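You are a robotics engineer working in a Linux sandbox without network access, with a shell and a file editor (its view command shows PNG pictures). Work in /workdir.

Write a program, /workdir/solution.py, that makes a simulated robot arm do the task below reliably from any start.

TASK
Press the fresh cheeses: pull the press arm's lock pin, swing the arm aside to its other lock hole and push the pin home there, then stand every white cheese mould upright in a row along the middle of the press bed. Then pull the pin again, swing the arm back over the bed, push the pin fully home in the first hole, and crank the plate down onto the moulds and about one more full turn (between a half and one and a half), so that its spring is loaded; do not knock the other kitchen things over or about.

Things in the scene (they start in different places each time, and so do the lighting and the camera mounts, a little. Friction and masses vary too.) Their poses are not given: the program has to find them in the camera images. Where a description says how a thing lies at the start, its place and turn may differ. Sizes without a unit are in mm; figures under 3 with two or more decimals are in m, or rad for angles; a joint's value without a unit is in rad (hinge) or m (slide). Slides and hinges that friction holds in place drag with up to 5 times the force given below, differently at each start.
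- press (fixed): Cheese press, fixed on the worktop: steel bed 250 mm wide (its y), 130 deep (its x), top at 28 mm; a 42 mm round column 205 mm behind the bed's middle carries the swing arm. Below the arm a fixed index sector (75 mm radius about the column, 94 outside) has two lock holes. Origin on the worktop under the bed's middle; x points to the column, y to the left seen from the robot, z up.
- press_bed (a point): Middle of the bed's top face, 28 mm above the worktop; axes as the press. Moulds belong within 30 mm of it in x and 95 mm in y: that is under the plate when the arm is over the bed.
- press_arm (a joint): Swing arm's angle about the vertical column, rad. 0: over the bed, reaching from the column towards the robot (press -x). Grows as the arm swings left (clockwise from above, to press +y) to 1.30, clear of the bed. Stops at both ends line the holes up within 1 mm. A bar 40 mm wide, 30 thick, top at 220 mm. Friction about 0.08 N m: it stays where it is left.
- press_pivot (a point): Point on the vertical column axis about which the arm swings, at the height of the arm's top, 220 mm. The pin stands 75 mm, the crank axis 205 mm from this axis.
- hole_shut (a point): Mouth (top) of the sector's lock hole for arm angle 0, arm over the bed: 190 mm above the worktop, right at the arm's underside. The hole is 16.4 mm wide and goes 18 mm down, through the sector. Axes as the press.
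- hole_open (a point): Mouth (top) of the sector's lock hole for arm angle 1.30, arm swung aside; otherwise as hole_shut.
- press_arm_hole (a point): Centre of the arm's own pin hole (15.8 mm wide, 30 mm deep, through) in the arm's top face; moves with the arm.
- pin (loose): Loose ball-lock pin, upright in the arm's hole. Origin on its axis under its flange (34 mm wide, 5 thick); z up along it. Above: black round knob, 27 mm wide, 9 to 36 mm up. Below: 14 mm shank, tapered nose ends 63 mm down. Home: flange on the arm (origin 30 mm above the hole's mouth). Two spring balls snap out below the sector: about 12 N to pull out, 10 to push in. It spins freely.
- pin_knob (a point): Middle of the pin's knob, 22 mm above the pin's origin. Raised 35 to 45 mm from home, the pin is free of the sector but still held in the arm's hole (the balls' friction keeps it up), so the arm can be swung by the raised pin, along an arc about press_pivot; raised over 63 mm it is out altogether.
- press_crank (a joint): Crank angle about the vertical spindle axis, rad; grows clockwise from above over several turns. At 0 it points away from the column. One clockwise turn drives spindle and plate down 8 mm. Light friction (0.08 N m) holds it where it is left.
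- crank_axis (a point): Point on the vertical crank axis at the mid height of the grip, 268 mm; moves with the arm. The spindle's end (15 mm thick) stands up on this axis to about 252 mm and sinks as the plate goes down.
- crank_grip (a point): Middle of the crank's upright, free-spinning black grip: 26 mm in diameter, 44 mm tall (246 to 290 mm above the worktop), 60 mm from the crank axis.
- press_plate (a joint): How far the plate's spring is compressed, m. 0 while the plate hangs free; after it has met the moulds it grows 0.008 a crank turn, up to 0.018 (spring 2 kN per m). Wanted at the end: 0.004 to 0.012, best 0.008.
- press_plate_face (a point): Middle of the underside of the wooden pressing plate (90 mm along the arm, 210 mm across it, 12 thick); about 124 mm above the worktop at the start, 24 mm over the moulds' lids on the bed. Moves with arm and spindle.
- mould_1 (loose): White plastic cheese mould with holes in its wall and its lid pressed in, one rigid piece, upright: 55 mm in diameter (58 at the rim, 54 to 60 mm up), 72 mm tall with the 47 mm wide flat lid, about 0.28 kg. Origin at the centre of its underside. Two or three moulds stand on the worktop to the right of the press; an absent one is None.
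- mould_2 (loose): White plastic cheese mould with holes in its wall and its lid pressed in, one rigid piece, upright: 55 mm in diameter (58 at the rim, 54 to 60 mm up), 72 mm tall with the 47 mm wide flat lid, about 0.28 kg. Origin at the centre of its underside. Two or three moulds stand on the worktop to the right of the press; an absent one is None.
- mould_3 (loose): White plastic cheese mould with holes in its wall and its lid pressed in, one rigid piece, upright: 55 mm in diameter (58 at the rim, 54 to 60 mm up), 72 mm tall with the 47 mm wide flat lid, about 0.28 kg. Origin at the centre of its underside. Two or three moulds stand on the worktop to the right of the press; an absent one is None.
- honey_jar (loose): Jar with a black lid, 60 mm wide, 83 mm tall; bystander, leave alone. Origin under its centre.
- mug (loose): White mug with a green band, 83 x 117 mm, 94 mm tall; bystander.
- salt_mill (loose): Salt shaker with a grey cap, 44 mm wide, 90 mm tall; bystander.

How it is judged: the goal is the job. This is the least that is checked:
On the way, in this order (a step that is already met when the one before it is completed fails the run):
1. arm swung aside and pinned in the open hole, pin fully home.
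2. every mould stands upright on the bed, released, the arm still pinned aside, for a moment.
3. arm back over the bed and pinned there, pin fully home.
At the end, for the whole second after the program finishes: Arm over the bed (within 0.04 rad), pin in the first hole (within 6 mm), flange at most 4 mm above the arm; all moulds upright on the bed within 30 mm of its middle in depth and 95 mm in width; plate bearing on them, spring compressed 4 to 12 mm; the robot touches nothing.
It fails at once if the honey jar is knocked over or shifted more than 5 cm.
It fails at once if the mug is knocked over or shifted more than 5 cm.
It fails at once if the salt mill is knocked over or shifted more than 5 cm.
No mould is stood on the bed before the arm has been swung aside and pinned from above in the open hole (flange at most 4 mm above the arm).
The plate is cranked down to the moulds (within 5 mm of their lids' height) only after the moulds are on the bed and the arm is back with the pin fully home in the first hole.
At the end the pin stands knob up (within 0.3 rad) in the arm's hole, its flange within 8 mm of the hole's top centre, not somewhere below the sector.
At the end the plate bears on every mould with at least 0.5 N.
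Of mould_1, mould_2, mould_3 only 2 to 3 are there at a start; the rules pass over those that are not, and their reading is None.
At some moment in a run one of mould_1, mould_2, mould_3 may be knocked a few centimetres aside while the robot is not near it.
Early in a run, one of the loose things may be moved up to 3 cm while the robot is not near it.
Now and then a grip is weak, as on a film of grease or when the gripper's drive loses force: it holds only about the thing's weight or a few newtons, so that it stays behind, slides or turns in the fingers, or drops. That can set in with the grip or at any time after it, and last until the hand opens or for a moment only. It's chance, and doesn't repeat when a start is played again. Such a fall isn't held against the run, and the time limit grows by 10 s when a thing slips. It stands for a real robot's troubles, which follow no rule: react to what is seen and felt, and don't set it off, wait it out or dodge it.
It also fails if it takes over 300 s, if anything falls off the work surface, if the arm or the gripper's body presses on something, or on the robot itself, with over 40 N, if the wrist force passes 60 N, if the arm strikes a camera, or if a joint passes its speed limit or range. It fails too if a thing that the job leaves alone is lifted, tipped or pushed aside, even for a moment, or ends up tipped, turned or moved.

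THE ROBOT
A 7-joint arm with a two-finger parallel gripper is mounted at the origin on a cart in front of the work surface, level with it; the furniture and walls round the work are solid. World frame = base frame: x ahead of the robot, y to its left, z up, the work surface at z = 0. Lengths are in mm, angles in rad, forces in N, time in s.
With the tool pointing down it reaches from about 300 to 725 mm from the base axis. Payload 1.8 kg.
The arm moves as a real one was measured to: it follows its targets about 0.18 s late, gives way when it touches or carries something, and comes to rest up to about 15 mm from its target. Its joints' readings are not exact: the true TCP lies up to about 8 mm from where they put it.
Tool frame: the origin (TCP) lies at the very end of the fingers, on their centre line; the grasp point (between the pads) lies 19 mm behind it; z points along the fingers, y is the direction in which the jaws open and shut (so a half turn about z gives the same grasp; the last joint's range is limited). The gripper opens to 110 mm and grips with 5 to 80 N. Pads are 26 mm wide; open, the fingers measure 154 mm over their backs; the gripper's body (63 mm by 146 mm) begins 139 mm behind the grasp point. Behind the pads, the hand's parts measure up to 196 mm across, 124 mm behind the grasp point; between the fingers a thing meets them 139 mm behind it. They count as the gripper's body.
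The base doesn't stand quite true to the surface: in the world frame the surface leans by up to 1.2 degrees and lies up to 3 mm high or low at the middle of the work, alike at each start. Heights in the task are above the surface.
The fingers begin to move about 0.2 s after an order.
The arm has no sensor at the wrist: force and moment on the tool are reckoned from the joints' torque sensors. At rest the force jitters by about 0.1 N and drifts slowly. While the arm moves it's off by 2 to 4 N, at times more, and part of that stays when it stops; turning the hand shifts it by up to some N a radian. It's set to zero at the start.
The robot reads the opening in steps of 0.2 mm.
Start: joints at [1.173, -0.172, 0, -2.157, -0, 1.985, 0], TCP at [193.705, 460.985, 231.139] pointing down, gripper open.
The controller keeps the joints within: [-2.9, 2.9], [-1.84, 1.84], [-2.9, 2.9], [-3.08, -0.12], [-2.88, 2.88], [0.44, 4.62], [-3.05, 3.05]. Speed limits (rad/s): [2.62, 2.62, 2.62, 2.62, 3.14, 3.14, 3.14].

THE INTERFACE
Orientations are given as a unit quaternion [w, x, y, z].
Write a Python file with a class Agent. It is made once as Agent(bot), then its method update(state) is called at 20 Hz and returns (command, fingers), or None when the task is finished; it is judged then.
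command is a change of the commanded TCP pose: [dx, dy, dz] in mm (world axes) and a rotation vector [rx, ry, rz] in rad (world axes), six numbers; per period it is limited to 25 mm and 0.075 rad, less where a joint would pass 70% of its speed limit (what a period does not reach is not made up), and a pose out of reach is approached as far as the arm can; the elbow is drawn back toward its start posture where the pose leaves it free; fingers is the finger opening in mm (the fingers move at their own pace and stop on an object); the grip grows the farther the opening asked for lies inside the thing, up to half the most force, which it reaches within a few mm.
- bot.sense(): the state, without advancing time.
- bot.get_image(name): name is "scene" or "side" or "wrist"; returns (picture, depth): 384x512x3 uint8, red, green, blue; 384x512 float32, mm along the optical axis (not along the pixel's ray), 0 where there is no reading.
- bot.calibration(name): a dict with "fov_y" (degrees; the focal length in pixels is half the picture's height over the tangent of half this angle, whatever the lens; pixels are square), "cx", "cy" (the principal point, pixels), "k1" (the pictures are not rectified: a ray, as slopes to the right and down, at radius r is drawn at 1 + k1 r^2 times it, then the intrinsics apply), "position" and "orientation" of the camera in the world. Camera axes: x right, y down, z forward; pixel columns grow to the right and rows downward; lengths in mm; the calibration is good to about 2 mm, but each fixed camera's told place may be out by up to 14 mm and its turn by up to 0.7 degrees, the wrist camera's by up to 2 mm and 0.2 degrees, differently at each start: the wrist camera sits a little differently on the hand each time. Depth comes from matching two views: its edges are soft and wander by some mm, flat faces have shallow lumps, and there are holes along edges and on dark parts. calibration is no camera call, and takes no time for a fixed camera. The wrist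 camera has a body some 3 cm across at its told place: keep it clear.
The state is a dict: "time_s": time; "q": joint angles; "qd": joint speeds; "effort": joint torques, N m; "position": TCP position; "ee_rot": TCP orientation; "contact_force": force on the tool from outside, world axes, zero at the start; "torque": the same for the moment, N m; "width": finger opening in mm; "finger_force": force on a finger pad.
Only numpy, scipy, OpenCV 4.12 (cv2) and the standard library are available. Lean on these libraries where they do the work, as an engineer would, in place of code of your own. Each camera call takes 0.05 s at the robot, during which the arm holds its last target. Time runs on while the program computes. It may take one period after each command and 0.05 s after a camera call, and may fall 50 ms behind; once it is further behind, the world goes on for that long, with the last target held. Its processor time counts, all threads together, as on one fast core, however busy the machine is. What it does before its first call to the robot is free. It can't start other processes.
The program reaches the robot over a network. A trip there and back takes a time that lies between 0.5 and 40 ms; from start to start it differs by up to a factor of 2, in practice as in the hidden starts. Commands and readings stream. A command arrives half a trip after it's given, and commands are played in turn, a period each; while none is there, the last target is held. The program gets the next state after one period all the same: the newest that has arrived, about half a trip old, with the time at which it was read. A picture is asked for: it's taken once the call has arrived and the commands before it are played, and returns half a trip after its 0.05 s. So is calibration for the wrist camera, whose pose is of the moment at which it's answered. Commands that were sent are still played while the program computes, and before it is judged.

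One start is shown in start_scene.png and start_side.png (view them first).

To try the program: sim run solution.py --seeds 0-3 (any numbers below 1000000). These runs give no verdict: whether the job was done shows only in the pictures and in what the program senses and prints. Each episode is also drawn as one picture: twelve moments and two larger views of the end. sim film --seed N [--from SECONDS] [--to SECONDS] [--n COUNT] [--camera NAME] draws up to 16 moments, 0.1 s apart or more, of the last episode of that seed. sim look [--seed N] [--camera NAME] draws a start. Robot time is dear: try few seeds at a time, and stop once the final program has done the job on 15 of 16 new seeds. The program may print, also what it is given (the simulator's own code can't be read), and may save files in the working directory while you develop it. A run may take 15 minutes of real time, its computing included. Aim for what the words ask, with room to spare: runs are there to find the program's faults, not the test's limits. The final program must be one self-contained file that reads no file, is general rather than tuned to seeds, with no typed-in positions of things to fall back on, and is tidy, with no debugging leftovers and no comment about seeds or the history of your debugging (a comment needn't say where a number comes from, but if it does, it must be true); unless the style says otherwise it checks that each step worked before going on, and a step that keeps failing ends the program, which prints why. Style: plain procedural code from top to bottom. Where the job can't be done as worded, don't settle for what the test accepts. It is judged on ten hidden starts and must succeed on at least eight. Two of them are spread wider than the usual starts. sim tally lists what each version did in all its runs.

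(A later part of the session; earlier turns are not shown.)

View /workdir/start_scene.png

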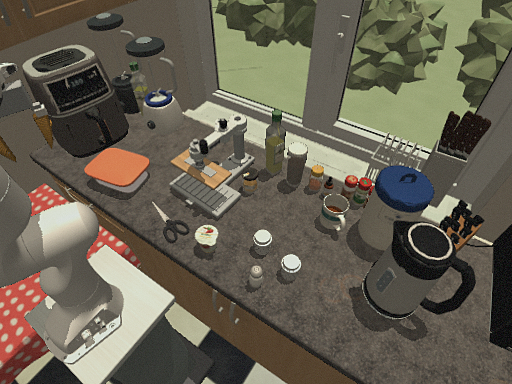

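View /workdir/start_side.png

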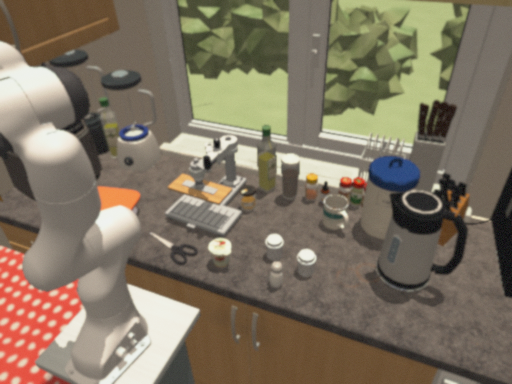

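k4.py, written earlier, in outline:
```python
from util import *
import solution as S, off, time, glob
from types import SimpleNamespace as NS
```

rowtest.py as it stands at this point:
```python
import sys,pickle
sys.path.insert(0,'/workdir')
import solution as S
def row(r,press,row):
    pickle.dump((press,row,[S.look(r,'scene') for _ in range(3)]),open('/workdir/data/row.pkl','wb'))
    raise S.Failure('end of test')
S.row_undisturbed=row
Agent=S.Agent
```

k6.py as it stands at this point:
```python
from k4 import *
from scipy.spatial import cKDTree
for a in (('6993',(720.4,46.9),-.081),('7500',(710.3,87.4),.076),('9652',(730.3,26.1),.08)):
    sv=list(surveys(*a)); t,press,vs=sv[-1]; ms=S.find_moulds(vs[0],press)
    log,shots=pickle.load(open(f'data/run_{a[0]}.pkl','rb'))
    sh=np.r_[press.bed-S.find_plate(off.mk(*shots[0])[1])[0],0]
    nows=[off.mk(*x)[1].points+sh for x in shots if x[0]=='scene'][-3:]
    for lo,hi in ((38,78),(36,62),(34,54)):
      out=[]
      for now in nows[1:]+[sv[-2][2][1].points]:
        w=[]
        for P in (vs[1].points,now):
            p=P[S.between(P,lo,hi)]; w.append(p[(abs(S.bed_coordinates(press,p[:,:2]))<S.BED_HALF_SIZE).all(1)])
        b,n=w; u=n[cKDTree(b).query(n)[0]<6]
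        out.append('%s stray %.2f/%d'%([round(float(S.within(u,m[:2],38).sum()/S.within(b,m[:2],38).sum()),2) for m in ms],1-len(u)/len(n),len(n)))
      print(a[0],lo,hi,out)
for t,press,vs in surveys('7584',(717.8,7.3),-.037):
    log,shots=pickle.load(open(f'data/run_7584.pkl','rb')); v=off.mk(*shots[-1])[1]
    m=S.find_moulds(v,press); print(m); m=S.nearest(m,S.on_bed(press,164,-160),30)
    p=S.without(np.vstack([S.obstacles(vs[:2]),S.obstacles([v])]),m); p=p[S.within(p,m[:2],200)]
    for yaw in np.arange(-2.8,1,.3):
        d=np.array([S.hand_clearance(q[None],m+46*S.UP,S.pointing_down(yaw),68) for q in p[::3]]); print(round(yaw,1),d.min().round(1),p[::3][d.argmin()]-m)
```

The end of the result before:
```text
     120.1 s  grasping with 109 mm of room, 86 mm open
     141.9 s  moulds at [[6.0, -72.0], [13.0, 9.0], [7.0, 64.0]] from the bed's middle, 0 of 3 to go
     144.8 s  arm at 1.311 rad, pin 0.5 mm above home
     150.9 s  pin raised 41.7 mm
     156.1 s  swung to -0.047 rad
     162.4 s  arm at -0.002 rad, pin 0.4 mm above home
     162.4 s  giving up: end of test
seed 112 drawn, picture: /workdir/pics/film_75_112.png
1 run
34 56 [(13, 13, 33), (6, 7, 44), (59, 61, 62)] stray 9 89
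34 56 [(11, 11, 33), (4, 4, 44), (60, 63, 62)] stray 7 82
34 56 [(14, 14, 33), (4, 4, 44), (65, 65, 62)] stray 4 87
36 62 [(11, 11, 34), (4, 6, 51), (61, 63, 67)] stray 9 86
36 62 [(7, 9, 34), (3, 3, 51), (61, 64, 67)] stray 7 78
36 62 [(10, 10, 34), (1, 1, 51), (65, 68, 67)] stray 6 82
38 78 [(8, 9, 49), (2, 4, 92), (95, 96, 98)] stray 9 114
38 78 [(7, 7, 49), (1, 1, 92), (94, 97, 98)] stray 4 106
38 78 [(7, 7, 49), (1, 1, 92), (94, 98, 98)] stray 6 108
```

```bash
cd /workdir; cat > k11.py <<'E'
from k4 import *
def bare(P,ms):
    p=P[S.between(P,22,33)]; return [int(S.within(p,m[:2],17).sum()) for m in ms]
press,row,nows=pickle.load(open('data/row.pkl','rb'))
print([bare(v.points,row.moulds) for v in [row.view]+nows])
for a in (('6993',(720.4,46.9),-.081),('7500',(710.3,87.4),.076),('9652',(730.3,26.1),.08),('4520',(731.3,-17.4),-.111),('1039',(700.5,-1.3),-.139),('2279',(702.8,11),.022),('0704',(718,6.6),-.044)):
    sv=list(surveys(*a)); t,press,vs=sv[-1]; ms=S.find_moulds(vs[0],press)
    log,shots=pickle.load(open(f'data/run_{a[0]}.pkl','rb'))
    sh=np.r_[press.bed-S.find_plate(off.mk(*shots[0])[1])[0],0]
    sc=[x for x in shots if x[0]=='scene']; after=[x for x in sc if x[3]['time_s']>t+5]
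    print(a[0],'empty bed',bare(off.mk(*sc[0])[1].points+sh,ms),'loaded',bare(vs[1].points,ms),'under plate',[bare(off.mk(*x)[1].points+sh,ms) for x in after])
E
python3 k11.py
```

```text
[[0, 0, 0], [0, 0, 0], [0, 0, 0], [0, 0, 0]]
6993 empty bed [31, 11] loaded [0, 0] under plate [[0, 0], [0, 0]]
7500 empty bed [32, 31, 40] loaded [0, 0, 0] under plate [[0, 0, 0], [0, 0, 0]]
9652 empty bed [49, 54] loaded [0, 0] under plate [[0, 0], [0, 0]]
4520 empty bed [37, 19] loaded [0, 0] under plate [[0, 0]]
1039 empty bed [30, 4] loaded [0, 0] under plate [[0, 0]]
2279 empty bed [36, 23] loaded [0, 0] under plate [[0, 0]]
0704 empty bed [25, 17] loaded [0, 0] under plate [[0, 0]]
```

```bash
cd /workdir && cat solution.py | sed -n 1,520p
```

```bash
cd /workdir && cat solution.py | sed -n 521,1100p
```

```text
"""Cheese press: unpin and swing the arm aside, load the moulds, swing back, pin and crank.

Lengths are in mm, angles in rad, forces in N. Positions are in the table frame: the
world frame levelled on the worktop as the last wrist picture showed it. Every function
that moves the robot is a generator that yields one command per control period.
"""
from itertools import product
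from types import SimpleNamespace

import cv2
import numpy as np
from scipy import ndimage
from scipy.spatial import cKDTree
from scipy.spatial.transform import Rotation

PERIOD = 0.05
LAG_PERIODS = 4            # the arm follows its targets this late
TRIM_GAIN = 0.09           # share of the pose error added to the command per period
MOST_TRIM = 70.0
FULL_TURN = 2 * np.pi
UP = np.array([0.0, 0.0, 1.0])
EVERY_AXIS = np.ones(3)
SIDEWAYS = EVERY_AXIS - UP
TURN_ONLY = np.zeros(3)
WORK_MIDDLE = np.array([500.0, 0.0, 0.0])   # the table frame is levelled about this point

# The press.
BED_TOP = 28.0
BED_HALF_SIZE = np.array([65.0, 125.0])
ARM_TOP = 220.0
PIN_RADIUS = 75.0          # pivot to pin
SPINDLE_RADIUS = 205.0     # pivot to crank axis, and pivot to the bed's middle
OPEN_ANGLE = 1.30
KNOB_HEIGHT = 36.5         # knob's top above the arm with the pin home
KNOB_WIDTH = 27.0
PIN_LIFT = 40.0
CRANK_RADIUS = 60.0
CRANK_GRIP_TOP = 290.0
CRANK_GRIP_WIDTH = 26.0
PITCH = 8.0
PLATE_THICKNESS = 12.0

# The moulds.
MOULD_HEIGHT = 72.0
MOULD_WIDTH = 58.0
RIM_HEIGHT = 54.0
KNOCK_REACH = 75.0         # how far a mould may be knocked while the hand is away
SLOT_SPACING = 70.0
SLOT_TOLERANCE = np.array([19.0, 13.0])   # in the bed's depth and width

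# The hand.
WIDE_OPEN = 110.0
MOULD_OPENINGS = (86.0, 76.0, 68.0)   # the first where there is room
POST_OPENING = 60.0        # for the pin's knob and the crank's grip
KNOB_GRASP = 26.0          # fingertips below the knob's top
CRANK_GRASP = 29.0         # fingertips below the grip's top
MOULD_GRASPS = (26.0, 36.0, 46.0)     # fingertips above the mould's underside, likewise
FALLEN_GRASP = 8.0         # fingertips beyond the axis of a mould that lies on its side
APPROACH = 85.0            # length of the last, slow stretch to a mould
HAND_LENGTH = 348.0        # wrist joint to fingertips
CLUTTER_HEIGHT = 115.0     # fingertips clear the moulds and the small things round them
TRAVEL_HEIGHT = 330.0      # fingertips clear the whole press
ATTEMPTS = 5


class Failure(Exception):
    """A step that cannot be completed."""


def report(r, text):
    print(f"{r.state['time_s']:6.1f} s  {text}")


# ---------------------------------------------------------------- geometry

def rotation(quaternion):
    return Rotation.from_quat(np.roll(quaternion, -1))


def heading(angle):
    return np.array([np.cos(angle), np.sin(angle)])


def bearing(vector):
    return np.arctan2(vector[1], vector[0])


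def wrap(angle):
    return (angle + np.pi) % FULL_TURN - np.pi


def pointing_down(yaw, lean=0.0):
    """Hand orientation with its camera side (tool x) towards yaw, leaning that way; the jaws move across it."""
    return Rotation.from_euler("xyz", [np.pi, lean, yaw])


def behind_tips(position, turn, distance):
    return position - distance * turn.apply(UP)


def to_table(level, world):
    return (world - level.origin) @ level.turn.as_matrix().T + WORK_MIDDLE


def to_world(level, point):
    return level.turn.inv().apply(point - WORK_MIDDLE) + level.origin


def on_arm(press, radius, angle):
    """Place of a point of the swing arm, at radius from the pivot, for an arm angle."""
    return press.pivot - radius * heading(press.yaw - angle)


def bed_axes(press):
    return np.array([heading(press.yaw), heading(press.yaw + np.pi / 2)])


def on_bed(press, x, y):
    return press.bed + np.array([x, y]) @ bed_axes(press)


def bed_coordinates(press, xy):
    return (xy - press.bed) @ bed_axes(press).T


def ground_height(press, xy):
    return BED_TOP if (np.abs(bed_coordinates(press, xy)) < BED_HALF_SIZE).all() else 0.0


# ---------------------------------------------------------------- motion

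def tcp(r):
    return to_table(r.level, r.state["position"])


def goal(r):
    return to_table(r.level, r.goal)


def force(r):
    """Force on the tool, averaged over the last three periods."""
    return np.mean(r.forces[-3:], axis=0)


def lean_into_reach(position, turn, reach):
    """Lean the hand outwards as far as is needed to keep the wrist within reach of the shoulder."""
    shoulder_height, wrist_offset = 333.0, 88.0
    wrist = behind_tips(position, turn, HAND_LENGTH)
    distance = np.linalg.norm(wrist[:2])
    excess = distance - wrist_offset - np.sqrt(reach ** 2 - (wrist[2] - shoulder_height) ** 2)
    return Rotation.from_rotvec(np.cross(wrist, UP) / distance * max(excess, 0.0) / HAND_LENGTH) * turn


def advance(r, point=None, turn=None, track=None):
    """Spend one period, moving the goal pose on to a nearby pose if one is given.

    The arm is soft and its joints stick, so the command is the goal plus a trim. Along
    the axes flagged in track, the trim takes up the gap between the measured pose and
    the goal of one lag ago.
    """
    if point is not None:
        r.goal = to_world(r.level, point)
    if turn is not None:
        r.goal_turn = r.level.turn.inv() * turn
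    goal_turn = lean_into_reach(r.goal, r.goal_turn, 695.0)
    r.trail = r.trail[-LAG_PERIODS:] + [(r.goal, goal_turn)]
    if track is not None:
        due, due_turn = r.trail[0]
        r.trim = r.trim + np.clip(TRIM_GAIN * (due - r.state["position"]), -1.5, 1.5) * track
        r.trim = np.clip(r.trim, -MOST_TRIM, MOST_TRIM)
        twist = (due_turn * rotation(r.state["ee_rot"]).inv()).as_rotvec()
        r.twist_trim = np.clip(r.twist_trim + TRIM_GAIN * twist, -0.15, 0.15)
    target = r.goal + r.trim
    target_turn = lean_into_reach(target, Rotation.from_rotvec(r.twist_trim) * goal_turn, 710.0)
    command = np.r_[target - r.target, (target_turn * r.target_turn.inv()).as_rotvec()]
    r.target, r.target_turn = target, target_turn
    r.state = yield command, r.fingers
    r.forces = r.forces[-2:] + [r.state["contact_force"]]


def wait(r, seconds):
    for _ in range(round(seconds / PERIOD)):
        yield from advance(r)


def come_to_rest(r, least=0.25):
    yield from wait(r, least)
    for _ in range(20):
        if np.abs(r.state["qd"]).max() < 0.015:
            return
        yield from advance(r)


def progress(duration, ramp=0.45):
    """Fractions of a motion, one per period: duration at full speed, with soft ends."""
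    cruise = np.ones(max(int(np.ceil(duration / PERIOD)), 1))
    speed = np.convolve(cruise, np.hanning(round(ramp / PERIOD) + 2)[1:-1])
    return np.cumsum(speed) / speed.sum()


def move(r, point, turn=None, speed=220.0, track=None, guard=None):
    """Move the goal pose along a straight line; without tracking, the trim fades out.

    Stops early, and returns False, once guard(r) no longer holds.
    """
    start, start_turn = goal(r), r.level.turn * r.goal_turn
    trim, twist_trim = r.trim, r.twist_trim
    spin = np.zeros(3) if turn is None else (turn * start_turn.inv()).as_rotvec()
    duration = max(np.linalg.norm(point - start) / speed, np.linalg.norm(spin) / 0.9)
    for s in progress(duration):
        if track is None:
            r.trim, r.twist_trim = (1 - s) * trim, (1 - s) * twist_trim
        yield from advance(r, start + s * (point - start), Rotation.from_rotvec(s * spin) * start_turn, track)
        if guard is not None and not guard(r):
            return False
    return True


def settle(r, tolerance=2.0, track=EVERY_AXIS):
    """Track the goal until the measured pose has reached it."""
    for period in range(50):
        error = (r.goal - r.state["position"]) * track
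        distance = np.linalg.norm(error)
        if period >= LAG_PERIODS and distance < tolerance:
            break
        if distance > tolerance and np.abs(r.state["qd"]).max() < 0.01:
            r.trim = r.trim + 0.25 * error / distance   # break the joints' stiction sooner
        yield from advance(r, track=track)
    yield from come_to_rest(r, 0.1)


def rise(r):
    """Go straight up to the travel height, with care as long as the fingers are among things."""
    if goal(r)[2] < CLUTTER_HEIGHT - 10:
        yield from move(r, np.r_[goal(r)[:2], CLUTTER_HEIGHT], speed=100.0, track=EVERY_AXIS)
    if goal(r)[2] < TRAVEL_HEIGHT - 3:
        yield from move(r, np.r_[goal(r)[:2], TRAVEL_HEIGHT])


def travel(r, point, turn, opening=WIDE_OPEN):
    """Go up, across above everything on the worktop, and down to a pose."""
    yield from rise(r)
    r.fingers = opening
    yield from move(r, np.r_[point[:2], max(point[2], TRAVEL_HEIGHT)], turn)
    if point[2] < TRAVEL_HEIGHT:
        yield from move(r, point)
    yield from come_to_rest(r)


def set_fingers(r, opening):
    """Order an opening and wait until the fingers stand still."""
    r.fingers = opening
    yield from wait(r, 0.35)
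    for _ in range(30):
        before = r.state["width"]
        yield from wait(r, 0.1)
        if abs(r.state["width"] - before) < 0.3:
            return


def holds(r, width):
    """Whether the fingers are shut on something about that wide (the pads give a few mm)."""
    return width - 12 < r.state["width"] < width + 6


def grips_mould(r):
    return holds(r, MOULD_WIDTH) and r.state["finger_force"] > 15.0


def press_down(r, travel_limit, force_limit, speed, track):
    """Lower the hand until it meets force_limit."""
    rest = force(r)[2]
    for _ in range(int(travel_limit / (speed * PERIOD))):
        yield from advance(r, goal(r) - speed * PERIOD * UP, track=track)
        if force(r)[2] - rest > force_limit:
            return


def descend(r, point, speed):
    """Go down with open fingers; back off and return False if they run into something."""
    start, rest = goal(r), force(r)[2]
    if not (yield from move(r, point, speed=speed, track=EVERY_AXIS, guard=lambda r: force(r)[2] - rest < 9.0)):
        report(r, "the fingers ran into something")
        yield from move(r, start)
        return False
    yield from settle(r)
    return True


def lead_round(r, centre, radius, angle, rate, width, turn_hand, track):
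    """Lead a held post clockwise through angle about centre; return how far it went.

    The trim points along the tangent and grows to what the drag needs. The motion ends
    early if the post leaves the fingers or sticks.
    """
    start, height, start_turn = bearing(tcp(r)[:2] - centre), tcp(r)[2], r.level.turn * r.goal_turn
    plan = angle * np.r_[progress(abs(angle) / rate, ramp=0.7), np.ones(26)]
    turned = lead = 0.0
    for period, wanted in enumerate(plan):
        behind = plan[max(period - LAG_PERIODS, 0)] - turned
        lead = np.clip(lead + TRIM_GAIN * radius * behind, -MOST_TRIM, MOST_TRIM)
        r.trim = np.r_[lead * heading(start - turned - np.pi / 2), r.trim[2]]
        place = centre + radius * heading(start - wanted)
        turn = Rotation.from_rotvec(-turned * UP) * start_turn if turn_hand else None
        yield from advance(r, np.r_[place, height], turn, track)
        if not holds(r, width) or abs(behind) > 0.9 or np.linalg.norm(force(r)) > 30.0:
            report(r, "the hand lost its hold, or the thing stuck")
            break
        turned += wrap(start - turned - bearing(tcp(r)[:2] - centre))
        if wanted == angle and abs(angle - turned) < 0.02:
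            break
    return turned


def release(r, opening):
    """Take the load off the hand, so that it does not jump, and open the fingers."""
    yield from move(r, tcp(r))
    yield from come_to_rest(r, 0.15)
    yield from set_fingers(r, opening)


# ---------------------------------------------------------------- vision

def pixel_rays(calibration, shape):
    focal = shape[0] / 2 / np.tan(np.radians(calibration["fov_y"]) / 2)
    matrix = np.array([[focal, 0, calibration["cx"]], [0, focal, calibration["cy"]], [0, 0, 1]])
    pixels = np.dstack(np.meshgrid(np.arange(shape[1]), np.arange(shape[0]))).astype(np.float32)
    slopes = cv2.undistortPoints(pixels.reshape(-1, 1, 2), matrix, np.array([calibration["k1"], 0, 0, 0]))
    return np.dstack([slopes.reshape(*shape, 2), np.ones(shape)])


def fit_level(world):
    """The table frame, from the plane of the worktop among the points."""
    near = world[::7] - WORK_MIDDLE
    near = near[(np.abs(near[:, 2]) < 26) & (np.abs(near[:, 0]) < 260) & (np.abs(near[:, 1]) < 600)]
    if len(near) < 300:
        raise Failure("the worktop is not in view")
    design = np.c_[near[:, :2], np.ones(len(near))]
    residual = near[:, 2] - np.median(near[:, 2])
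    for band in (10.0, 6.0, 4.0, 3.0, 2.5):
        inside = np.abs(residual) < band
        plane = np.linalg.lstsq(design[inside], near[inside, 2], rcond=None)[0]
        residual = near[:, 2] - design @ plane
    turn = Rotation.align_vectors([UP], [[-plane[0], -plane[1], 1.0]])[0]
    return SimpleNamespace(turn=turn, origin=WORK_MIDDLE + plane[2] * UP)


def look(r, camera="wrist"):
    """Coloured points in the table frame, without the hand and the soft depth edges."""
    picture, depth = r.bot.get_image(camera)
    calibration = r.bot.calibration(camera)
    if camera not in r.rays:
        r.rays[camera] = pixel_rays(calibration, depth.shape)
    camera_turn = rotation(calibration["orientation"]).as_matrix()
    world = (r.rays[camera] * depth[..., None]) @ camera_turn.T + calibration["position"]

    seen = depth > 0
    kernel = np.ones((3, 3), np.uint8)
    step = cv2.dilate(depth, kernel) - cv2.erode(np.where(seen, depth, np.float32(1e4)), kernel)
    tool = (world - r.state["position"]) @ rotation(r.state["ee_rot"]).as_matrix()
    near_hand = seen & (tool[..., 2] < 4) & (np.abs(tool[..., 0]) < 36) & (np.abs(tool[..., 1]) < 110)
    held_half_width = r.state["width"] / 2 - 2 if r.state["finger_force"] > 1.0 else 0.0
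    hand = near_hand & ((np.abs(tool[..., 1]) >= held_half_width) | (tool[..., 2] < -110))
    keep = seen & (step < 0.035 * depth) & (cv2.dilate(hand.astype(np.uint8), kernel, iterations=2) == 0)

    level = fit_level(world[keep])
    points = to_table(level, world[keep])
    if camera == "wrist":
        r.level = level
    else:
        points += r.camera_shift[camera]
    return SimpleNamespace(points=points, colours=picture[keep].astype(float))


def between(points, low, high):
    return (points[:, 2] > low) & (points[:, 2] < high)


def within(points, xy, radius):
    return np.linalg.norm(points[:, :2] - xy, axis=1) < radius


def clusters(points, cell):
    """Split points into the groups that hang together seen from above."""
    if len(points) == 0:
        return []
    cells = ((points[:, :2] - points[:, :2].min(axis=0)) / cell).astype(int)
    grid = np.zeros(cells.max(axis=0) + 1, bool)
    grid[tuple(cells.T)] = True
    labels, count = ndimage.label(grid, np.ones((3, 3)))
    labels = labels[tuple(cells.T)]
    return [points[labels == label] for label in range(1, count + 1)]


def outline(points):
    """Centre, long side, short side and bearing of the long side, seen from above."""
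    corners = cv2.boxPoints(cv2.minAreaRect(points[:, :2].astype(np.float32))).astype(float)
    short, long = sorted(np.diff(corners[:3], axis=0), key=np.linalg.norm)
    return corners.mean(axis=0), np.linalg.norm(long), np.linalg.norm(short), bearing(long)


def find_top(view, xy, radius, low, high, slab=5.0):
    """Centre of the top of the highest thing near xy between two heights, or None."""
    points = view.points[between(view.points, low, high)]
    points = points[within(points, xy, radius)]
    if len(points) < 25:
        return None
    points = points[points[:, 2] > np.sort(points[:, 2])[-10] - slab]
    points = max(clusters(points, 3.0), key=len)
    return np.r_[outline(points)[0], np.median(points[:, 2])]


def wooden_points(view, low, high):
    red, green, blue = view.colours.T
    wooden = (red > 1.3 * blue) & (green > 1.12 * blue) & (red > green) & (red < 1.6 * green)
    return view.points[wooden & between(view.points, low, high)]


def find_plate(view):
    """Centre of the wooden plate and the press's yaw, roughly, or None."""
    for group in sorted(clusters(wooden_points(view, 122, 150), 24.0), key=len, reverse=True):
        centre, long, short, direction = outline(group)
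        if len(group) > 100 and 170 < long < 250 and 55 < short < 125:
            return centre, wrap(2 * direction - np.pi) / 2
    return None


def find_arm(view, guess):
    """Pivot and bearing (from the spindle to the pivot) of the swing arm, or None."""
    bar = view.points[between(view.points, ARM_TOP - 4, ARM_TOP + 7)]
    groups = clusters(bar[within(bar, guess.pivot, 240.0)], 8.0)
    if not groups:
        return None
    bar = max(groups, key=len)
    cells = np.unique(np.round(bar[:, :2] / 2), axis=0) * 2
    middle = cells.mean(axis=0)
    axis = np.linalg.svd(cells - middle, full_matrices=False)[2][0]
    axis *= np.sign(axis @ (guess.pivot - middle))
    hub_radius = 33.0
    hub = middle + axis * (np.percentile((cells - middle) @ axis, 99.7) - hub_radius)
    if within(bar, hub, hub_radius).sum() < 300:
        return None
    hub_top = np.median(bar[within(bar, hub, hub_radius), 2])
    cap = find_top(view, hub, 22.0, hub_top + 2.2, hub_top + 9)
    knob = find_knob(view, hub - PIN_RADIUS * axis)
    if cap is None or knob is None or abs(np.linalg.norm(knob[:2] - cap[:2]) - PIN_RADIUS) > 6:
        return None
    shank = cells[np.abs((cells - cap[:2]) @ axis + 140) < 32]
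    if len(shank) < 200:
        return None
    across = np.array([-axis[1], axis[0]])
    side = np.percentile((shank - cap[:2]) @ across, [3, 97]).mean()
    return cap[:2], bearing(140 * axis - side * across)


def pin_lift(view, knob):
    """Height of the pin above home, from its knob and the arm's top beside it."""
    bar = view.points[between(view.points, ARM_TOP - 5, ARM_TOP + 3)]
    bar = bar[within(bar, knob[:2], 60.0)]
    return knob[2] - KNOB_HEIGHT - (np.median(bar[:, 2]) if len(bar) > 50 else ARM_TOP)


def find_knob(view, xy, radius=22.0):
    return find_top(view, xy, radius, ARM_TOP + 25, ARM_TOP + 110)


def find_crank_grip(view, axis):
    return find_top(view, axis, CRANK_RADIUS + 25, CRANK_GRIP_TOP - 15, CRANK_GRIP_TOP + 8)


def plate_top(view, axis):
    wood = wooden_points(view, BED_TOP + 60, BED_TOP + 130)
    wood = wood[within(wood, axis, 115.0)]
    if len(wood) < 200:
        raise Failure("the plate is not in view")
    return np.median(wood[:, 2])


def is_pale(view):
    brightest = view.colours.max(axis=1)
    return (brightest > 60) & (view.colours.min(axis=1) > 0.72 * brightest)


def in_work_area(points, press):
    """Within the robot's reach, on the bed, close round it or to the right of it."""
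    reachable = within(points, np.zeros(2), 740.0) & ~within(points, np.zeros(2), 260.0)
    return reachable & (bed_coordinates(press, points[:, :2])[:, 1] < 330)


def find_moulds(view, press):
    """Centres of the undersides of the upright moulds, known by their plain white lids."""
    area = in_work_area(view.points, press) & between(view.points, 60, 130)
    points, pale = view.points[area], is_pale(view)[area]
    moulds = []
    for base in (0.0, BED_TOP):
        top = base + MOULD_HEIGHT
        level = between(points, top - 6, top + 6)
        foreign = points[(level & ~pale) | between(points, top + 8, top + 30)]
        for lid in clusters(points[level & pale], 4.0):
            centre, long, short, _ = outline(lid)
            disc = len(lid) > 30 and 28 < short and long < 56 and within(lid, centre, 12.0).mean() > 0.12
            if (disc and ground_height(press, centre) == base and abs(np.median(lid[:, 2]) - top) < 4.5
                    and within(foreign, centre, 20.0).sum() < 0.04 * len(lid)):
                moulds.append(np.r_[centre, base])
    return moulds


def find_fallen(view, press):
    """Moulds that lie on their side: x and y of the middle, the ground's height, the lid's bearing."""
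    area = in_work_area(view.points, press) & between(view.points, 36, 130)
    points, pale = view.points[area], is_pale(view)[area]
    fallen = []
    for ground in (0.0, BED_TOP):
        higher = points[between(points, ground + 63, ground + 100)]
        for body in clusters(points[pale & between(points, ground + 38, ground + 63)], 4.0):
            centre, long, short, direction = outline(body)
            height = np.percentile(body[:, 2], 90) - ground
            barrel = len(body) > 70 and 62 < long < 82 and 34 < short < 58 and 50 < height < 60
            if barrel and ground_height(press, centre) == ground and within(higher, centre, 25.0).sum() < 4:
                along = (body[:, :2] - centre) @ heading(direction)
```

```text
                ridge = [body[np.abs(along - u) < 5, 2].max(initial=ground) for u in (-33, -19, 19, 33)]
                lid_ahead = ridge[2] - ridge[3] > ridge[1] - ridge[0]   # the lid is narrower than the rim
                fallen.append(np.r_[centre, ground, direction if lid_ahead else direction + np.pi])
    return fallen


def nearest(places, xy, radius):
    places = [place for place in places if np.linalg.norm(place[:2] - xy) < radius]
    return min(places, key=lambda place: np.linalg.norm(place[:2] - xy), default=None)


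# ---------------------------------------------------------------- the press arm and its pin

def inspect_arm(r, press, angle):
    """Look down on the arm, expected near angle; return its pivot, its bearing and the view."""
    for back in (45.0, 25.0, 65.0, 35.0):
        place = np.r_[on_arm(press, PIN_RADIUS + back, angle), TRAVEL_HEIGHT]
        yield from travel(r, place, pointing_down(press.yaw - angle))
        view = look(r)
        arm = find_arm(view, press)
        if arm is not None:
            return *arm, view
    raise Failure("the press arm is not seen from above")


def locate_press(r):
    """Find the press with the fixed cameras, then measure it with the wrist camera."""
    plates = {camera: find_plate(look(r, camera)) for camera in r.camera_shift}
    plates = {camera: plate for camera, plate in plates.items() if plate is not None}
    if not plates:
        raise Failure("neither fixed camera shows the press")
    centre, yaw = next(iter(plates.values()))
    press = SimpleNamespace(pivot=centre + SPINDLE_RADIUS * heading(yaw), yaw=yaw, angle=0.0)
    for _ in range(2):
        press.pivot, press.yaw, _ = yield from inspect_arm(r, press, 0.0)
    press.bed = on_arm(press, SPINDLE_RADIUS, 0.0)
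    for camera, (centre, _) in plates.items():
        r.camera_shift[camera] = np.r_[press.bed - centre, 0.0]
    report(r, f"press: pivot at {press.pivot.round(1)}, yaw {press.yaw:.3f}")
    return press


def inspect_pin(r, press):
    """Bring the pivot and the arm angle up to date; return the knob's top and the pin's lift."""
    press.pivot, direction, view = yield from inspect_arm(r, press, press.angle)
    press.angle = wrap(press.yaw - direction)
    knob = find_knob(view, on_arm(press, PIN_RADIUS, press.angle))
    if knob is None:
        raise Failure("the pin is not in the arm's hole")
    lift = pin_lift(view, knob)
    report(r, f"arm at {press.angle:.3f} rad, pin {lift:.1f} mm above home")
    return knob, lift


def grasp_post(r, top, depth, width, yaw, find):
    """Take the knob or the crank's grip from above; tell whether it is held."""
    r.fingers = POST_OPENING
    yield from move(r, np.r_[top[:2], max(top[2] + 20, CRANK_GRIP_TOP + 20)], pointing_down(yaw))
    yield from come_to_rest(r)
    top = find(look(r), top[:2])
    if top is None or not (yield from descend(r, top - depth * UP, 70.0)):
        return False
    yield from set_fingers(r, 0.0)
    return holds(r, width)


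def raise_pin(r, lift):
    """Pull the held pin up to the height at which the arm is free; tell whether it got there."""
    for _ in range(3):
        free_height = tcp(r)[2] + PIN_LIFT - lift
        yield from move(r, np.r_[goal(r)[:2], free_height], speed=45.0, track=TURN_ONLY)
        yield from wait(r, 0.2)
        for _ in range(30):   # creep on by what the soft arm has given way
            missing = free_height - tcp(r)[2]
            if abs(missing) < 2.5:
                break
            yield from advance(r, goal(r) + 0.6 * np.sign(missing) * UP, track=TURN_ONLY)
        yield from come_to_rest(r)
        view = look(r)
        knob = find_knob(view, tcp(r)[:2], 16.0)
        if knob is None or not holds(r, KNOB_WIDTH) or knob[2] - tcp(r)[2] < KNOB_GRASP - 10:
            report(r, "the pin slipped in the fingers")
            return False
        lift = pin_lift(view, knob)
        report(r, f"pin raised {lift:.1f} mm")
        if abs(lift - PIN_LIFT) < 4:
            return True
    return False


def swing(r, press, target):
    """Lead the raised pin round until the arm lies against the stop at target; tell whether it does."""
    beyond = 0.1 if target > 0 else -0.1
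    press.angle += yield from lead_round(r, press.pivot, PIN_RADIUS, target + beyond - press.angle,
                                         0.45, KNOB_WIDTH, turn_hand=True, track=UP)
    report(r, f"swung to {press.angle:.3f} rad")
    return holds(r, KNOB_WIDTH) and abs(press.angle - target) < 0.1


def push_pin_home(r):
    """Ease the side load, keeping the arm against its stop, and push the pin down."""
    for _ in range(10):
        r.trim, r.twist_trim = 0.88 * r.trim, 0.88 * r.twist_trim
        yield from advance(r, track=TURN_ONLY)
    yield from press_down(r, PIN_LIFT + 90, 24.0, 45.0, TURN_ONLY)
    yield from wait(r, 0.2)


def pin_arm_at(r, press, target):
    """Pull the pin, swing the arm to target and push the pin home, until that is seen done."""
    for attempt in range(ATTEMPTS + 1):
        knob, lift = yield from inspect_pin(r, press)
        if abs(press.angle - target) < 0.05 and lift < 2.0:
            return
        if attempt == ATTEMPTS:
            raise Failure(f"the arm could not be pinned at {target} rad")
        held = yield from grasp_post(r, knob, KNOB_GRASP, KNOB_WIDTH, press.yaw - press.angle, find_knob)
        if held and (yield from raise_pin(r, lift)) and (yield from swing(r, press, target)):
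            yield from push_pin_home(r)
        yield from release(r, POST_OPENING)


# ---------------------------------------------------------------- the moulds

def obstacles(views):
    """Thinned points of everything that stands on the worktop."""
    points = np.vstack([view.points for view in views])
    points = points[between(points, 14, TRAVEL_HEIGHT - 15) & within(points, WORK_MIDDLE[:2], 750.0)]
    points = points[~within(points, np.zeros(2), 220.0)]
    size = (2048, 2048, 128)
    cells = np.ravel_multi_index((points // 5).astype(int).T + [[1024], [1024], [0]], size)
    cells = np.transpose(np.unravel_index(np.unique(cells), size)) - [1024, 1024, 0]
    cells = (cells + 0.5) * 5
    return cells[cKDTree(cells).query(cells, k=4)[0][:, -1] < 11]   # without stray points


def without(points, mould, radius=MOULD_WIDTH / 2 + 8):
    """The points, less those of the mould at that place."""
    return points[~(within(points, mould[:2], radius) & between(points, mould[2] + 4, mould[2] + 85))]


def hand_clearance(points, place, turn, opening):
    """Least distance from the points to the hand, at a pose or on its way there fingers first."""
    half = opening / 2
    parts = np.array([  # in the tool frame: middle in x, half sizes in x and y, start behind the fingertips
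        (0, 13, half + 14, 0), (0, 13, half + 22, 25), (0, 13, half + 30, 50), (0, 13, half + 37, 72),
        (0, 32, half + 43, 120), (0, 32, 73, 155), (65, 30, 40, 195), (0, 65, 65, 225), (0, 85, 85, 290)])
    middle, half_x, half_y, start = parts.T[:, :, None]
    x, y, z = ((points - place) @ turn.as_matrix()).T
    gaps = np.array([np.abs(x - middle) - half_x, np.abs(y) - half_y, z + start])
    distance = np.linalg.norm(np.maximum(gaps, 0), axis=0) + np.minimum(gaps.max(axis=0), 0)
    return distance.min(initial=np.inf)


def plan_grasp(points, mould, preferred):
    """The grasp from above that leaves enough room, or the most, round an upright mould."""
    points = points[within(points, mould[:2], 105.0) | (within(points, mould[:2], 240.0) & (points[:, 2] > 120))]
    grasps = []
    for lean in (0.0, 0.35):
        for yaw in bearing(mould) + np.linspace(-2.7, 0.35, 26):
            turn = pointing_down(yaw, lean)
            if np.linalg.norm(behind_tips(mould[:3], turn, HAND_LENGTH)[:2]) < 300 and lean > 0:
                continue
            for opening, height in product(MOULD_OPENINGS, MOULD_GRASPS):
                offset = behind_tips(RIM_HEIGHT * UP, turn, height - RIM_HEIGHT)
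                room = hand_clearance(points, mould[:3] + offset, turn, opening)
                score = min(room, 22.0) + 0.25 * opening - 0.2 * height - 12 * lean - 2 * abs(yaw - preferred)
                grasps.append(SimpleNamespace(score=score, room=room, turn=turn, opening=opening,
                                              offset=offset, yaw=yaw, lean=lean))
        best = max(grasps, key=lambda grasp: grasp.score)
        if best.room > 15:
            break
    return best


def plan_fallen_grasp(points, mould):
    """A grasp across a fallen mould that leaves room, with the hand leaning towards the lid if it can.

    hold and tips are the hand's turn and place as seen from the mould's middle, x towards the lid.
    """
    points = points[within(points, mould[:2], 130.0) | (within(points, mould[:2], 330.0) & (points[:, 2] > 100))]
    grasps = []
    for flip, pitch, roll, shift in product((0.0, np.pi), (0.5, 0.25, 0.0, -0.3),
                                            (0.0, -0.25, 0.25, -0.45, 0.45), (0.0, -12.0, 12.0)):
        hold = Rotation.from_euler("y", pitch) * pointing_down(flip)
        tips = behind_tips(np.array([shift, 0.0, 0.0]), hold, -FALLEN_GRASP)
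        lying = Rotation.from_euler("xz", [roll, mould[3]])
        turn, offset = lying * hold, MOULD_WIDTH / 2 * UP + lying.apply(tips)
        place = mould[:3] + offset
        wrist = behind_tips(place, turn, HAND_LENGTH)
        if abs(wrap(mould[3] + flip - bearing(mould))) > 2.5 or not 330 < np.linalg.norm(wrist[:2]) < 730:
            continue
        above = behind_tips(place, turn, APPROACH)
        for opening in MOULD_OPENINGS[::2]:
            room = min(hand_clearance(points, way, turn, opening) for way in (place, above + 60 * UP, above + 130 * UP))
            lower_tip = offset[2] - opening / 2 * abs(np.sin(roll)) - 8 * abs(np.sin(pitch))
            score = (min(room, 18.0, 5 * lower_tip) + 0.15 * opening + 8 * pitch
                     - 6 * abs(roll) - 0.15 * abs(shift) - 0.5 * flip)
            grasps.append(SimpleNamespace(score=score, room=room, turn=turn, opening=opening, offset=offset,
                                          hold=hold, tips=tips, flip=flip, pitch=pitch))
    if not grasps:
        raise Failure("a fallen mould lies out of reach")
    return max(grasps, key=lambda grasp: grasp.score)


def plan_standing(points, press, grasp):
    """The hand's place, turn and yaw for standing the held fallen mould on a free spot right of the press.

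    The mould is left leaning so little that it drops upright. Held with the hand leaning
    towards its base it cannot be stood up, and is laid down there for a better grasp.
    """
    rise_angle, middle_height = (1.24, 55.0) if grasp.pitch >= 0 else (0.0, 41.0)
    points = points[::2]
    poses = []
    for shift in np.mgrid[-105:106:35, -470:-189:35].reshape(2, -1).T:
        spot = press.bed + shift
        if not 430 < np.linalg.norm(spot) < 630 or within(points, spot, 70.0).any():
            continue
        for direction in bearing(spot) + np.array([-1.7, -1.4, -1.1, 1.1, 1.4, 1.7]):
            standing = Rotation.from_euler("yz", [-rise_angle, direction])
            place, turn = np.r_[spot, middle_height] + standing.apply(grasp.tips), standing * grasp.hold
            wrist = behind_tips(place, turn, HAND_LENGTH)
            if 430 < np.linalg.norm(wrist[:2]) < 680:
                near = points[within(points, (spot + wrist[:2]) / 2, 300.0)]
                room = min(hand_clearance(near, place + height * UP, turn, WIDE_OPEN) for height in (-12, 70))
                poses.append((room, place, turn, direction + grasp.flip))
    if not poses or max(pose[0] for pose in poses) < 8:
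        raise Failure("there is no room to stand a fallen mould up")
    return max(poses, key=lambda pose: pose[0])[1:]


def carry_route(points, others, start, end, lean):
    """The lowest short way for a held mould: a via point, its underside's height, spots on the way."""
    fractions = np.linspace(0, 1, 16)[:, None]
    routes = []
    for shift in np.mgrid[-160:161:40, -80:81:80].reshape(2, -1).T:
        via = (start + end) / 2 + shift
        over_worktop = via[0] > min(start[0], end[0] - 120)
        if shift.any() and not (over_worktop and np.linalg.norm(via) < 700):
            continue
        path = np.vstack([start + fractions * (via - start), via + fractions * (end - via)])
        distance = cKDTree(path).query(points[:, :2], distance_upper_bound=200.0)[0]
        under_fingers = points[distance < 62, 2].max(initial=BED_TOP)
        under_hand = points[distance < 100 + 200 * lean, 2].max(initial=0.0)
        lids = [other[2] + MOULD_HEIGHT for other in others if within(path, other[:2], 62 + KNOCK_REACH).any()]
        height = max(under_fingers, under_hand - 130, *lids) + 20
        length = np.linalg.norm(via - start) + np.linalg.norm(end - via)
        routes.append((height + 0.2 * length, via, height, path))
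    return min(routes, key=lambda route: route[0])[1:]


def survey(r, press):
    """Look at the bed from above, and at the worktop with the fixed cameras."""
    yield from travel(r, np.r_[on_bed(press, 0.0, 10.0), TRAVEL_HEIGHT], pointing_down(press.yaw - np.pi / 2))
    return [look(r), look(r, "scene"), look(r, "side")]


def look_closely(r, press, mould, points):
    """Hover over a mould's place; return the view, the obstacles brought up to date and the hand's yaw."""
    yaw = plan_grasp(without(points, mould, 45.0), mould, press.yaw - np.pi / 2).yaw
    height = max(mould[2] + 235, points[within(points, mould[:2], 110.0), 2].max(initial=0.0) + 25)
    yield from travel(r, np.r_[mould[:2], height], pointing_down(yaw), MOULD_OPENINGS[0])
    view = look(r)
    stale = within(points, mould[:2], 95.0) & (points[:, 2] < 105)
    return view, np.vstack([points[~stale], obstacles([view])]), yaw


def grasp_mould(r, press, mould, grasp, find):
    """Come down on a mould as planned, checking its place on the way; tell whether it is held."""
    report(r, f"grasping with {grasp.room:.0f} mm of room, {grasp.opening:.0f} mm open")
    if grasp.room < -2:
        raise Failure("there is no room for the fingers round a mould")
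    r.fingers = grasp.opening
    above = behind_tips(mould[:3] + grasp.offset, grasp.turn, APPROACH)
    yield from move(r, np.r_[above[:2], goal(r)[2]], grasp.turn)
    tight = grasp.room < 15 or grasp.opening < MOULD_OPENINGS[0] or grasp.turn.apply(UP)[2] > -0.98
    if tight:
        yield from settle(r, 3.0)
        yield from move(r, above, speed=80.0, track=EVERY_AXIS)
        yield from settle(r)
    else:
        yield from move(r, above)
        yield from come_to_rest(r)
    mould = nearest(find(look(r), press), mould[:2], np.clip(grasp.room - 5, 12.0, 25.0))
    if mould is None:
        report(r, "the mould is not where it was")
        return False
    if not (yield from descend(r, mould[:3] + grasp.offset, 35.0 if tight else 80.0)):
        return False
    yield from set_fingers(r, MOULD_WIDTH - 16)
    return grips_mould(r)


def carry(r, xy, height, turn=None):
    """One straight leg with a held mould; tell whether the grip is still firm."""
    return (yield from move(r, np.r_[xy, height], turn, 140.0, EVERY_AXIS, guard=grips_mould))


def slot_is_clear(r, slot):
    yield from come_to_rest(r)
    points = look(r).points
    in_the_way = points[between(points, BED_TOP + 12, BED_TOP + MOULD_HEIGHT + 6)]
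    return within(in_the_way, slot, MOULD_WIDTH / 2 + 3).sum() < 60


def set_down(r, xy, ground):
    """Stand the held mould on the ground at xy, going by where its lid is seen in the hand.

    Returns False, with the mould lifted again, if something is in the way.
    """
    yield from come_to_rest(r)
    lid = find_top(look(r), tcp(r)[:2], 42.0, tcp(r)[2], tcp(r)[2] + MOULD_HEIGHT)
    if lid is None or not holds(r, MOULD_WIDTH):
        report(r, "the mould slipped out")
        return True
    above, rest = goal(r), force(r)[2]
    place = tcp(r) + np.r_[xy, ground + MOULD_HEIGHT + 10] - lid
    if not (yield from move(r, place, speed=50.0, track=EVERY_AXIS, guard=lambda r: force(r)[2] - rest < 9.0)):
        yield from move(r, above, speed=100.0, track=EVERY_AXIS)
        return False
    yield from settle(r, 2.0, SIDEWAYS)
    yield from press_down(r, 40.0, 6.0, 25.0, SIDEWAYS)
    yield from move(r, np.r_[goal(r)[:2], tcp(r)[2] - 6], track=SIDEWAYS)
    return True


def carry_mould(r, press, slot, points, others, grasp):
    """Carry the held mould to its slot. If the grip goes weak or the slot is taken, stand it on a free spot."""
    start = goal(r)[:2]
    via, height, path = carry_route(points, others, start, slot, grasp.lean)
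    height += grasp.offset[2]
    turn = pointing_down(press.yaw - np.pi / 2, grasp.lean)
    # The camera sees the slot only from a little beyond it.
    bed_in_use = any(other[2] > 0 for other in others)
    lookout = on_bed(press, 0.0, min(bed_coordinates(press, slot)[1] + 55, 90.0)) if bed_in_use else slot
    firm = True
    for xy, leg_turn in ((start, None), (via, None), (lookout, turn)):
        firm = firm and (yield from carry(r, xy, height, leg_turn))
    if firm:
        clear = not bed_in_use or (yield from slot_is_clear(r, slot))
        if clear and bed_in_use:
            yield from move(r, np.r_[slot, height], speed=140.0, track=EVERY_AXIS)
        if clear and (yield from set_down(r, slot, BED_TOP)):
            return
    report(r, "the slot is taken" if firm else "the grip on the mould is weak")
    spots = [spot for spot in path if not within(points, spot, 70.0).any()] + [start]
    spot = nearest(spots if firm or bed_in_use else spots + [slot], goal(r)[:2], np.inf)
    past_via = (goal(r)[:2] - via) @ (slot - start) > 0 > (spot - via) @ (slot - start)
    for xy in [via, spot] if past_via else [spot]:
        if holds(r, MOULD_WIDTH):
            yield from move(r, np.r_[xy, goal(r)[2]], grasp.turn if xy is via else None, 140.0, EVERY_AXIS,
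                            guard=lambda r: holds(r, MOULD_WIDTH))
    if not (yield from set_down(r, spot, ground_height(press, spot))):
        raise Failure("there is no free spot for the held mould")


def move_mould(r, press, mould, slot, points, others):
    """Take the upright mould to a slot on the bed; return False if a close look shows none."""
    view, points, yaw = yield from look_closely(r, press, mould, points)
    mould = nearest(find_moulds(view, press), mould[:2], 45.0)
    if mould is None:
        return False
    points = without(points, mould)
    grasp = plan_grasp(points, mould, yaw)
    if (yield from grasp_mould(r, press, mould, grasp, find_moulds)):
        yield from carry_mould(r, press, slot, points, others, grasp)
    yield from set_fingers(r, grasp.opening)
    return True


def straighten_hand(r):
    """At the travel height, point the hand down with its last joint in the middle of its range."""
    yield from rise(r)
    yield from move(r, goal(r), pointing_down(bearing(goal(r))))


def stand_up(r, press, mould, points):
    """Stand a fallen mould upright on the worktop; return False if a close look shows none."""
    view, points, _ = yield from look_closely(r, press, mould, points)
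    mould = nearest(find_fallen(view, press), mould[:2], 45.0)
    if mould is None:
        return False
    report(r, "a mould has fallen over")
    along, across, height = Rotation.from_euler("z", -mould[3]).apply(points - mould[:3]).T
    points = points[(np.abs(along) > 44) | (np.abs(across) > 36) | (height > 66)]
    grasp = plan_fallen_grasp(points, mould)
    place, turn, yaw = plan_standing(points, press, grasp)
    yield from straighten_hand(r)
    held = yield from grasp_mould(r, press, mould, grasp, find_fallen)
    if not held:
        yield from set_fingers(r, grasp.opening)
    yield from move(r, behind_tips(goal(r), grasp.turn, APPROACH), speed=70.0, track=EVERY_AXIS)
    yield from straighten_hand(r)
    if held and holds(r, MOULD_WIDTH):
        yield from move(r, np.r_[place[:2], TRAVEL_HEIGHT], pointing_down(bearing(place)))
        yield from move(r, goal(r), pointing_down(yaw))
        yield from move(r, goal(r), turn)
        yield from move(r, place + 70 * UP)
        yield from move(r, place, speed=60.0, track=EVERY_AXIS)
        yield from settle(r, 3.0)
        yield from press_down(r, 45.0, 5.0, 25.0, SIDEWAYS)
        yield from release(r, WIDE_OPEN)
        yield from wait(r, 0.5)
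        yield from rise(r)
        yield from move(r, goal(r), pointing_down(yaw))
        yield from straighten_hand(r)
    return True


def spot_moulds(views, press, find, false_alarms, searching):
    """What find sees in a survey. Unless searching, the blurred side view counts only where the others are blind."""
    wrist, scene, side = views
    sharp = np.vstack([view.points[between(view.points, 45, 110)] for view in (wrist, scene)])
    blurred = [mould for mould in find(side, press) if searching or within(sharp, mould[:2], 25.0).sum() < 30]
    moulds = find(wrist, press)
    for mould in find(scene, press) + blurred:
        if nearest(moulds, mould[:2], 40.0) is None and nearest(false_alarms, mould[:2], 20.0) is None:
            moulds.append(mould)
    return moulds


def in_slot(press, mould, slot):
    return (np.abs((mould[:2] - slot) @ bed_axes(press).T) < SLOT_TOLERANCE).all()


def load_moulds(r, press, count=2):
    """Stand every mould, at least count, in a row along the bed's middle; return the row as last seen."""
    false_alarms, searching = [], False
    for _ in range(5 + ATTEMPTS):
        views = yield from survey(r, press)
        moulds = spot_moulds(views, press, find_moulds, false_alarms, searching)
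        fallen = spot_moulds(views, press, find_fallen, false_alarms, searching)
        count = min(max(count, len(moulds) + len(fallen)), 3)
        slots = [on_bed(press, 0.0, SLOT_SPACING * ((count - 1) / 2 - index)) for index in range(count)]
        free = [slot for slot in slots if not any(in_slot(press, mould, slot) for mould in moulds)]
        waiting = [mould for mould in moulds if not any(in_slot(press, mould, slot) for slot in slots)]
        report(r, f"moulds at {[bed_coordinates(press, mould[:2]).round().tolist() for mould in moulds]}"
                  f" from the bed's middle, {len(free)} of {count} to go")
        if not free:
            return SimpleNamespace(moulds=[nearest(moulds, slot, np.inf) for slot in slots], view=views[1])
        mould = nearest(fallen or waiting, press.bed, np.inf)
        searching = mould is None
        if searching:
            continue
        if fallen:
            real = yield from stand_up(r, press, mould, obstacles(views[:2]))
        else:
            others = [other for other in moulds if other is not mould]
            real = yield from move_mould(r, press, mould, free[0], obstacles(views[:2]), others)
        if not real:
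            report(r, "no mould there after all")
            false_alarms.append(mould)
            count = max(count - 1, 2)
    raise Failure(f"{len(free)} of the {count} moulds could not be found or stood on the bed")


def row_undisturbed(r, press, row):
    """Whether the moulds' walls, seen under the plate by the scene camera, are where they were."""
    walls = []
    for view in (row.view, look(r, "scene")):
        points = view.points[between(view.points, BED_TOP + 6, BED_TOP + 28)]
        walls.append(points[(np.abs(bed_coordinates(press, points[:, :2])) < BED_HALF_SIZE).all(axis=1)])
    before, now = walls
    unmoved = now[cKDTree(before).query(now)[0] < 6.0]
    shares = [within(unmoved, mould[:2], 38.0).sum() / max(within(before, mould[:2], 38.0).sum(), 1)
              for mould in row.moulds]
    return min(shares) > 0.25 and len(unmoved) > 0.7 * len(now)


# ---------------------------------------------------------------- the crank

def inspect_crank(r, press, axis):
    """Look down on the crank; return its grip's top and the gap between the plate and the lids."""
    yield from travel(r, np.r_[on_bed(press, -25.0, 0.0), TRAVEL_HEIGHT + 10], pointing_down(press.yaw))
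    view = look(r)
    grip = find_crank_grip(view, axis)
    if grip is None:
        raise Failure("the crank's grip is not in view")
    gap = plate_top(view, axis) - PLATE_THICKNESS - BED_TOP - MOULD_HEIGHT
    report(r, f"plate {gap:.1f} mm above the lids")
    return grip, gap


def crank_down(r, press):
    """Crank the plate on to the moulds and one turn further."""
    axis = on_arm(press, SPINDLE_RADIUS, 0.0)
    grip, gap = yield from inspect_crank(r, press, axis)
    turns_left = gap / PITCH + 1
    for _ in range(ATTEMPTS):
        start, turned = bearing(grip[:2] - axis), 0.0
        if (yield from grasp_post(r, grip, CRANK_GRASP, CRANK_GRIP_WIDTH, press.yaw,
                                  lambda view, _: find_crank_grip(view, axis))):
            turned = yield from lead_round(r, axis, CRANK_RADIUS, turns_left * FULL_TURN, 1.5, CRANK_GRIP_WIDTH,
                                           turn_hand=False, track=TURN_ONLY)
        yield from release(r, POST_OPENING)
        grip, gap = yield from inspect_crank(r, press, axis)
        turns_left -= (turned + wrap(start - turned - bearing(grip[:2] - axis))) / FULL_TURN
        if gap > 2.0:   # a plate that still hangs free tells the number of whole turns
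            turns_left += round(gap / PITCH + 1 - turns_left)
        if gap < -3.0:
            raise Failure("the plate has gone down past the moulds' lids")
        if turns_left < 0.15:
            report(r, f"cranked {1 - turns_left:.2f} turns past the lids")
            return
    raise Failure("the crank could not be turned far enough")


# ---------------------------------------------------------------- the job

def press_cheeses(bot, state):
    r = SimpleNamespace(
        bot=bot, state=state, forces=[state["contact_force"]], fingers=WIDE_OPEN,
        goal=state["position"], goal_turn=rotation(state["ee_rot"]), trail=[],
        target=state["position"], target_turn=rotation(state["ee_rot"]),
        trim=np.zeros(3), twist_trim=np.zeros(3),
        level=SimpleNamespace(turn=Rotation.identity(), origin=WORK_MIDDLE),
        rays={}, camera_shift={"scene": np.zeros(3), "side": np.zeros(3)})
    try:
        press = yield from locate_press(r)
        yield from pin_arm_at(r, press, OPEN_ANGLE)
        row = yield from load_moulds(r, press)
        yield from pin_arm_at(r, press, 0.0)
        if not row_undisturbed(r, press, row):
            report(r, "a mould seems to have been knocked out of the row")
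            yield from pin_arm_at(r, press, OPEN_ANGLE)
            yield from load_moulds(r, press, len(row.moulds))
            yield from pin_arm_at(r, press, 0.0)
        yield from crank_down(r, press)
        report(r, "done")
    except Failure as failure:
        report(r, f"giving up: {failure}")


class Agent:
    def __init__(self, bot):
        self.bot = bot
        self.job = None

    def update(self, state):
        try:
            if self.job is None:
                self.job = press_cheeses(self.bot, state)
                return next(self.job)
            return self.job.send(state)
        except StopIteration:
            return None
```

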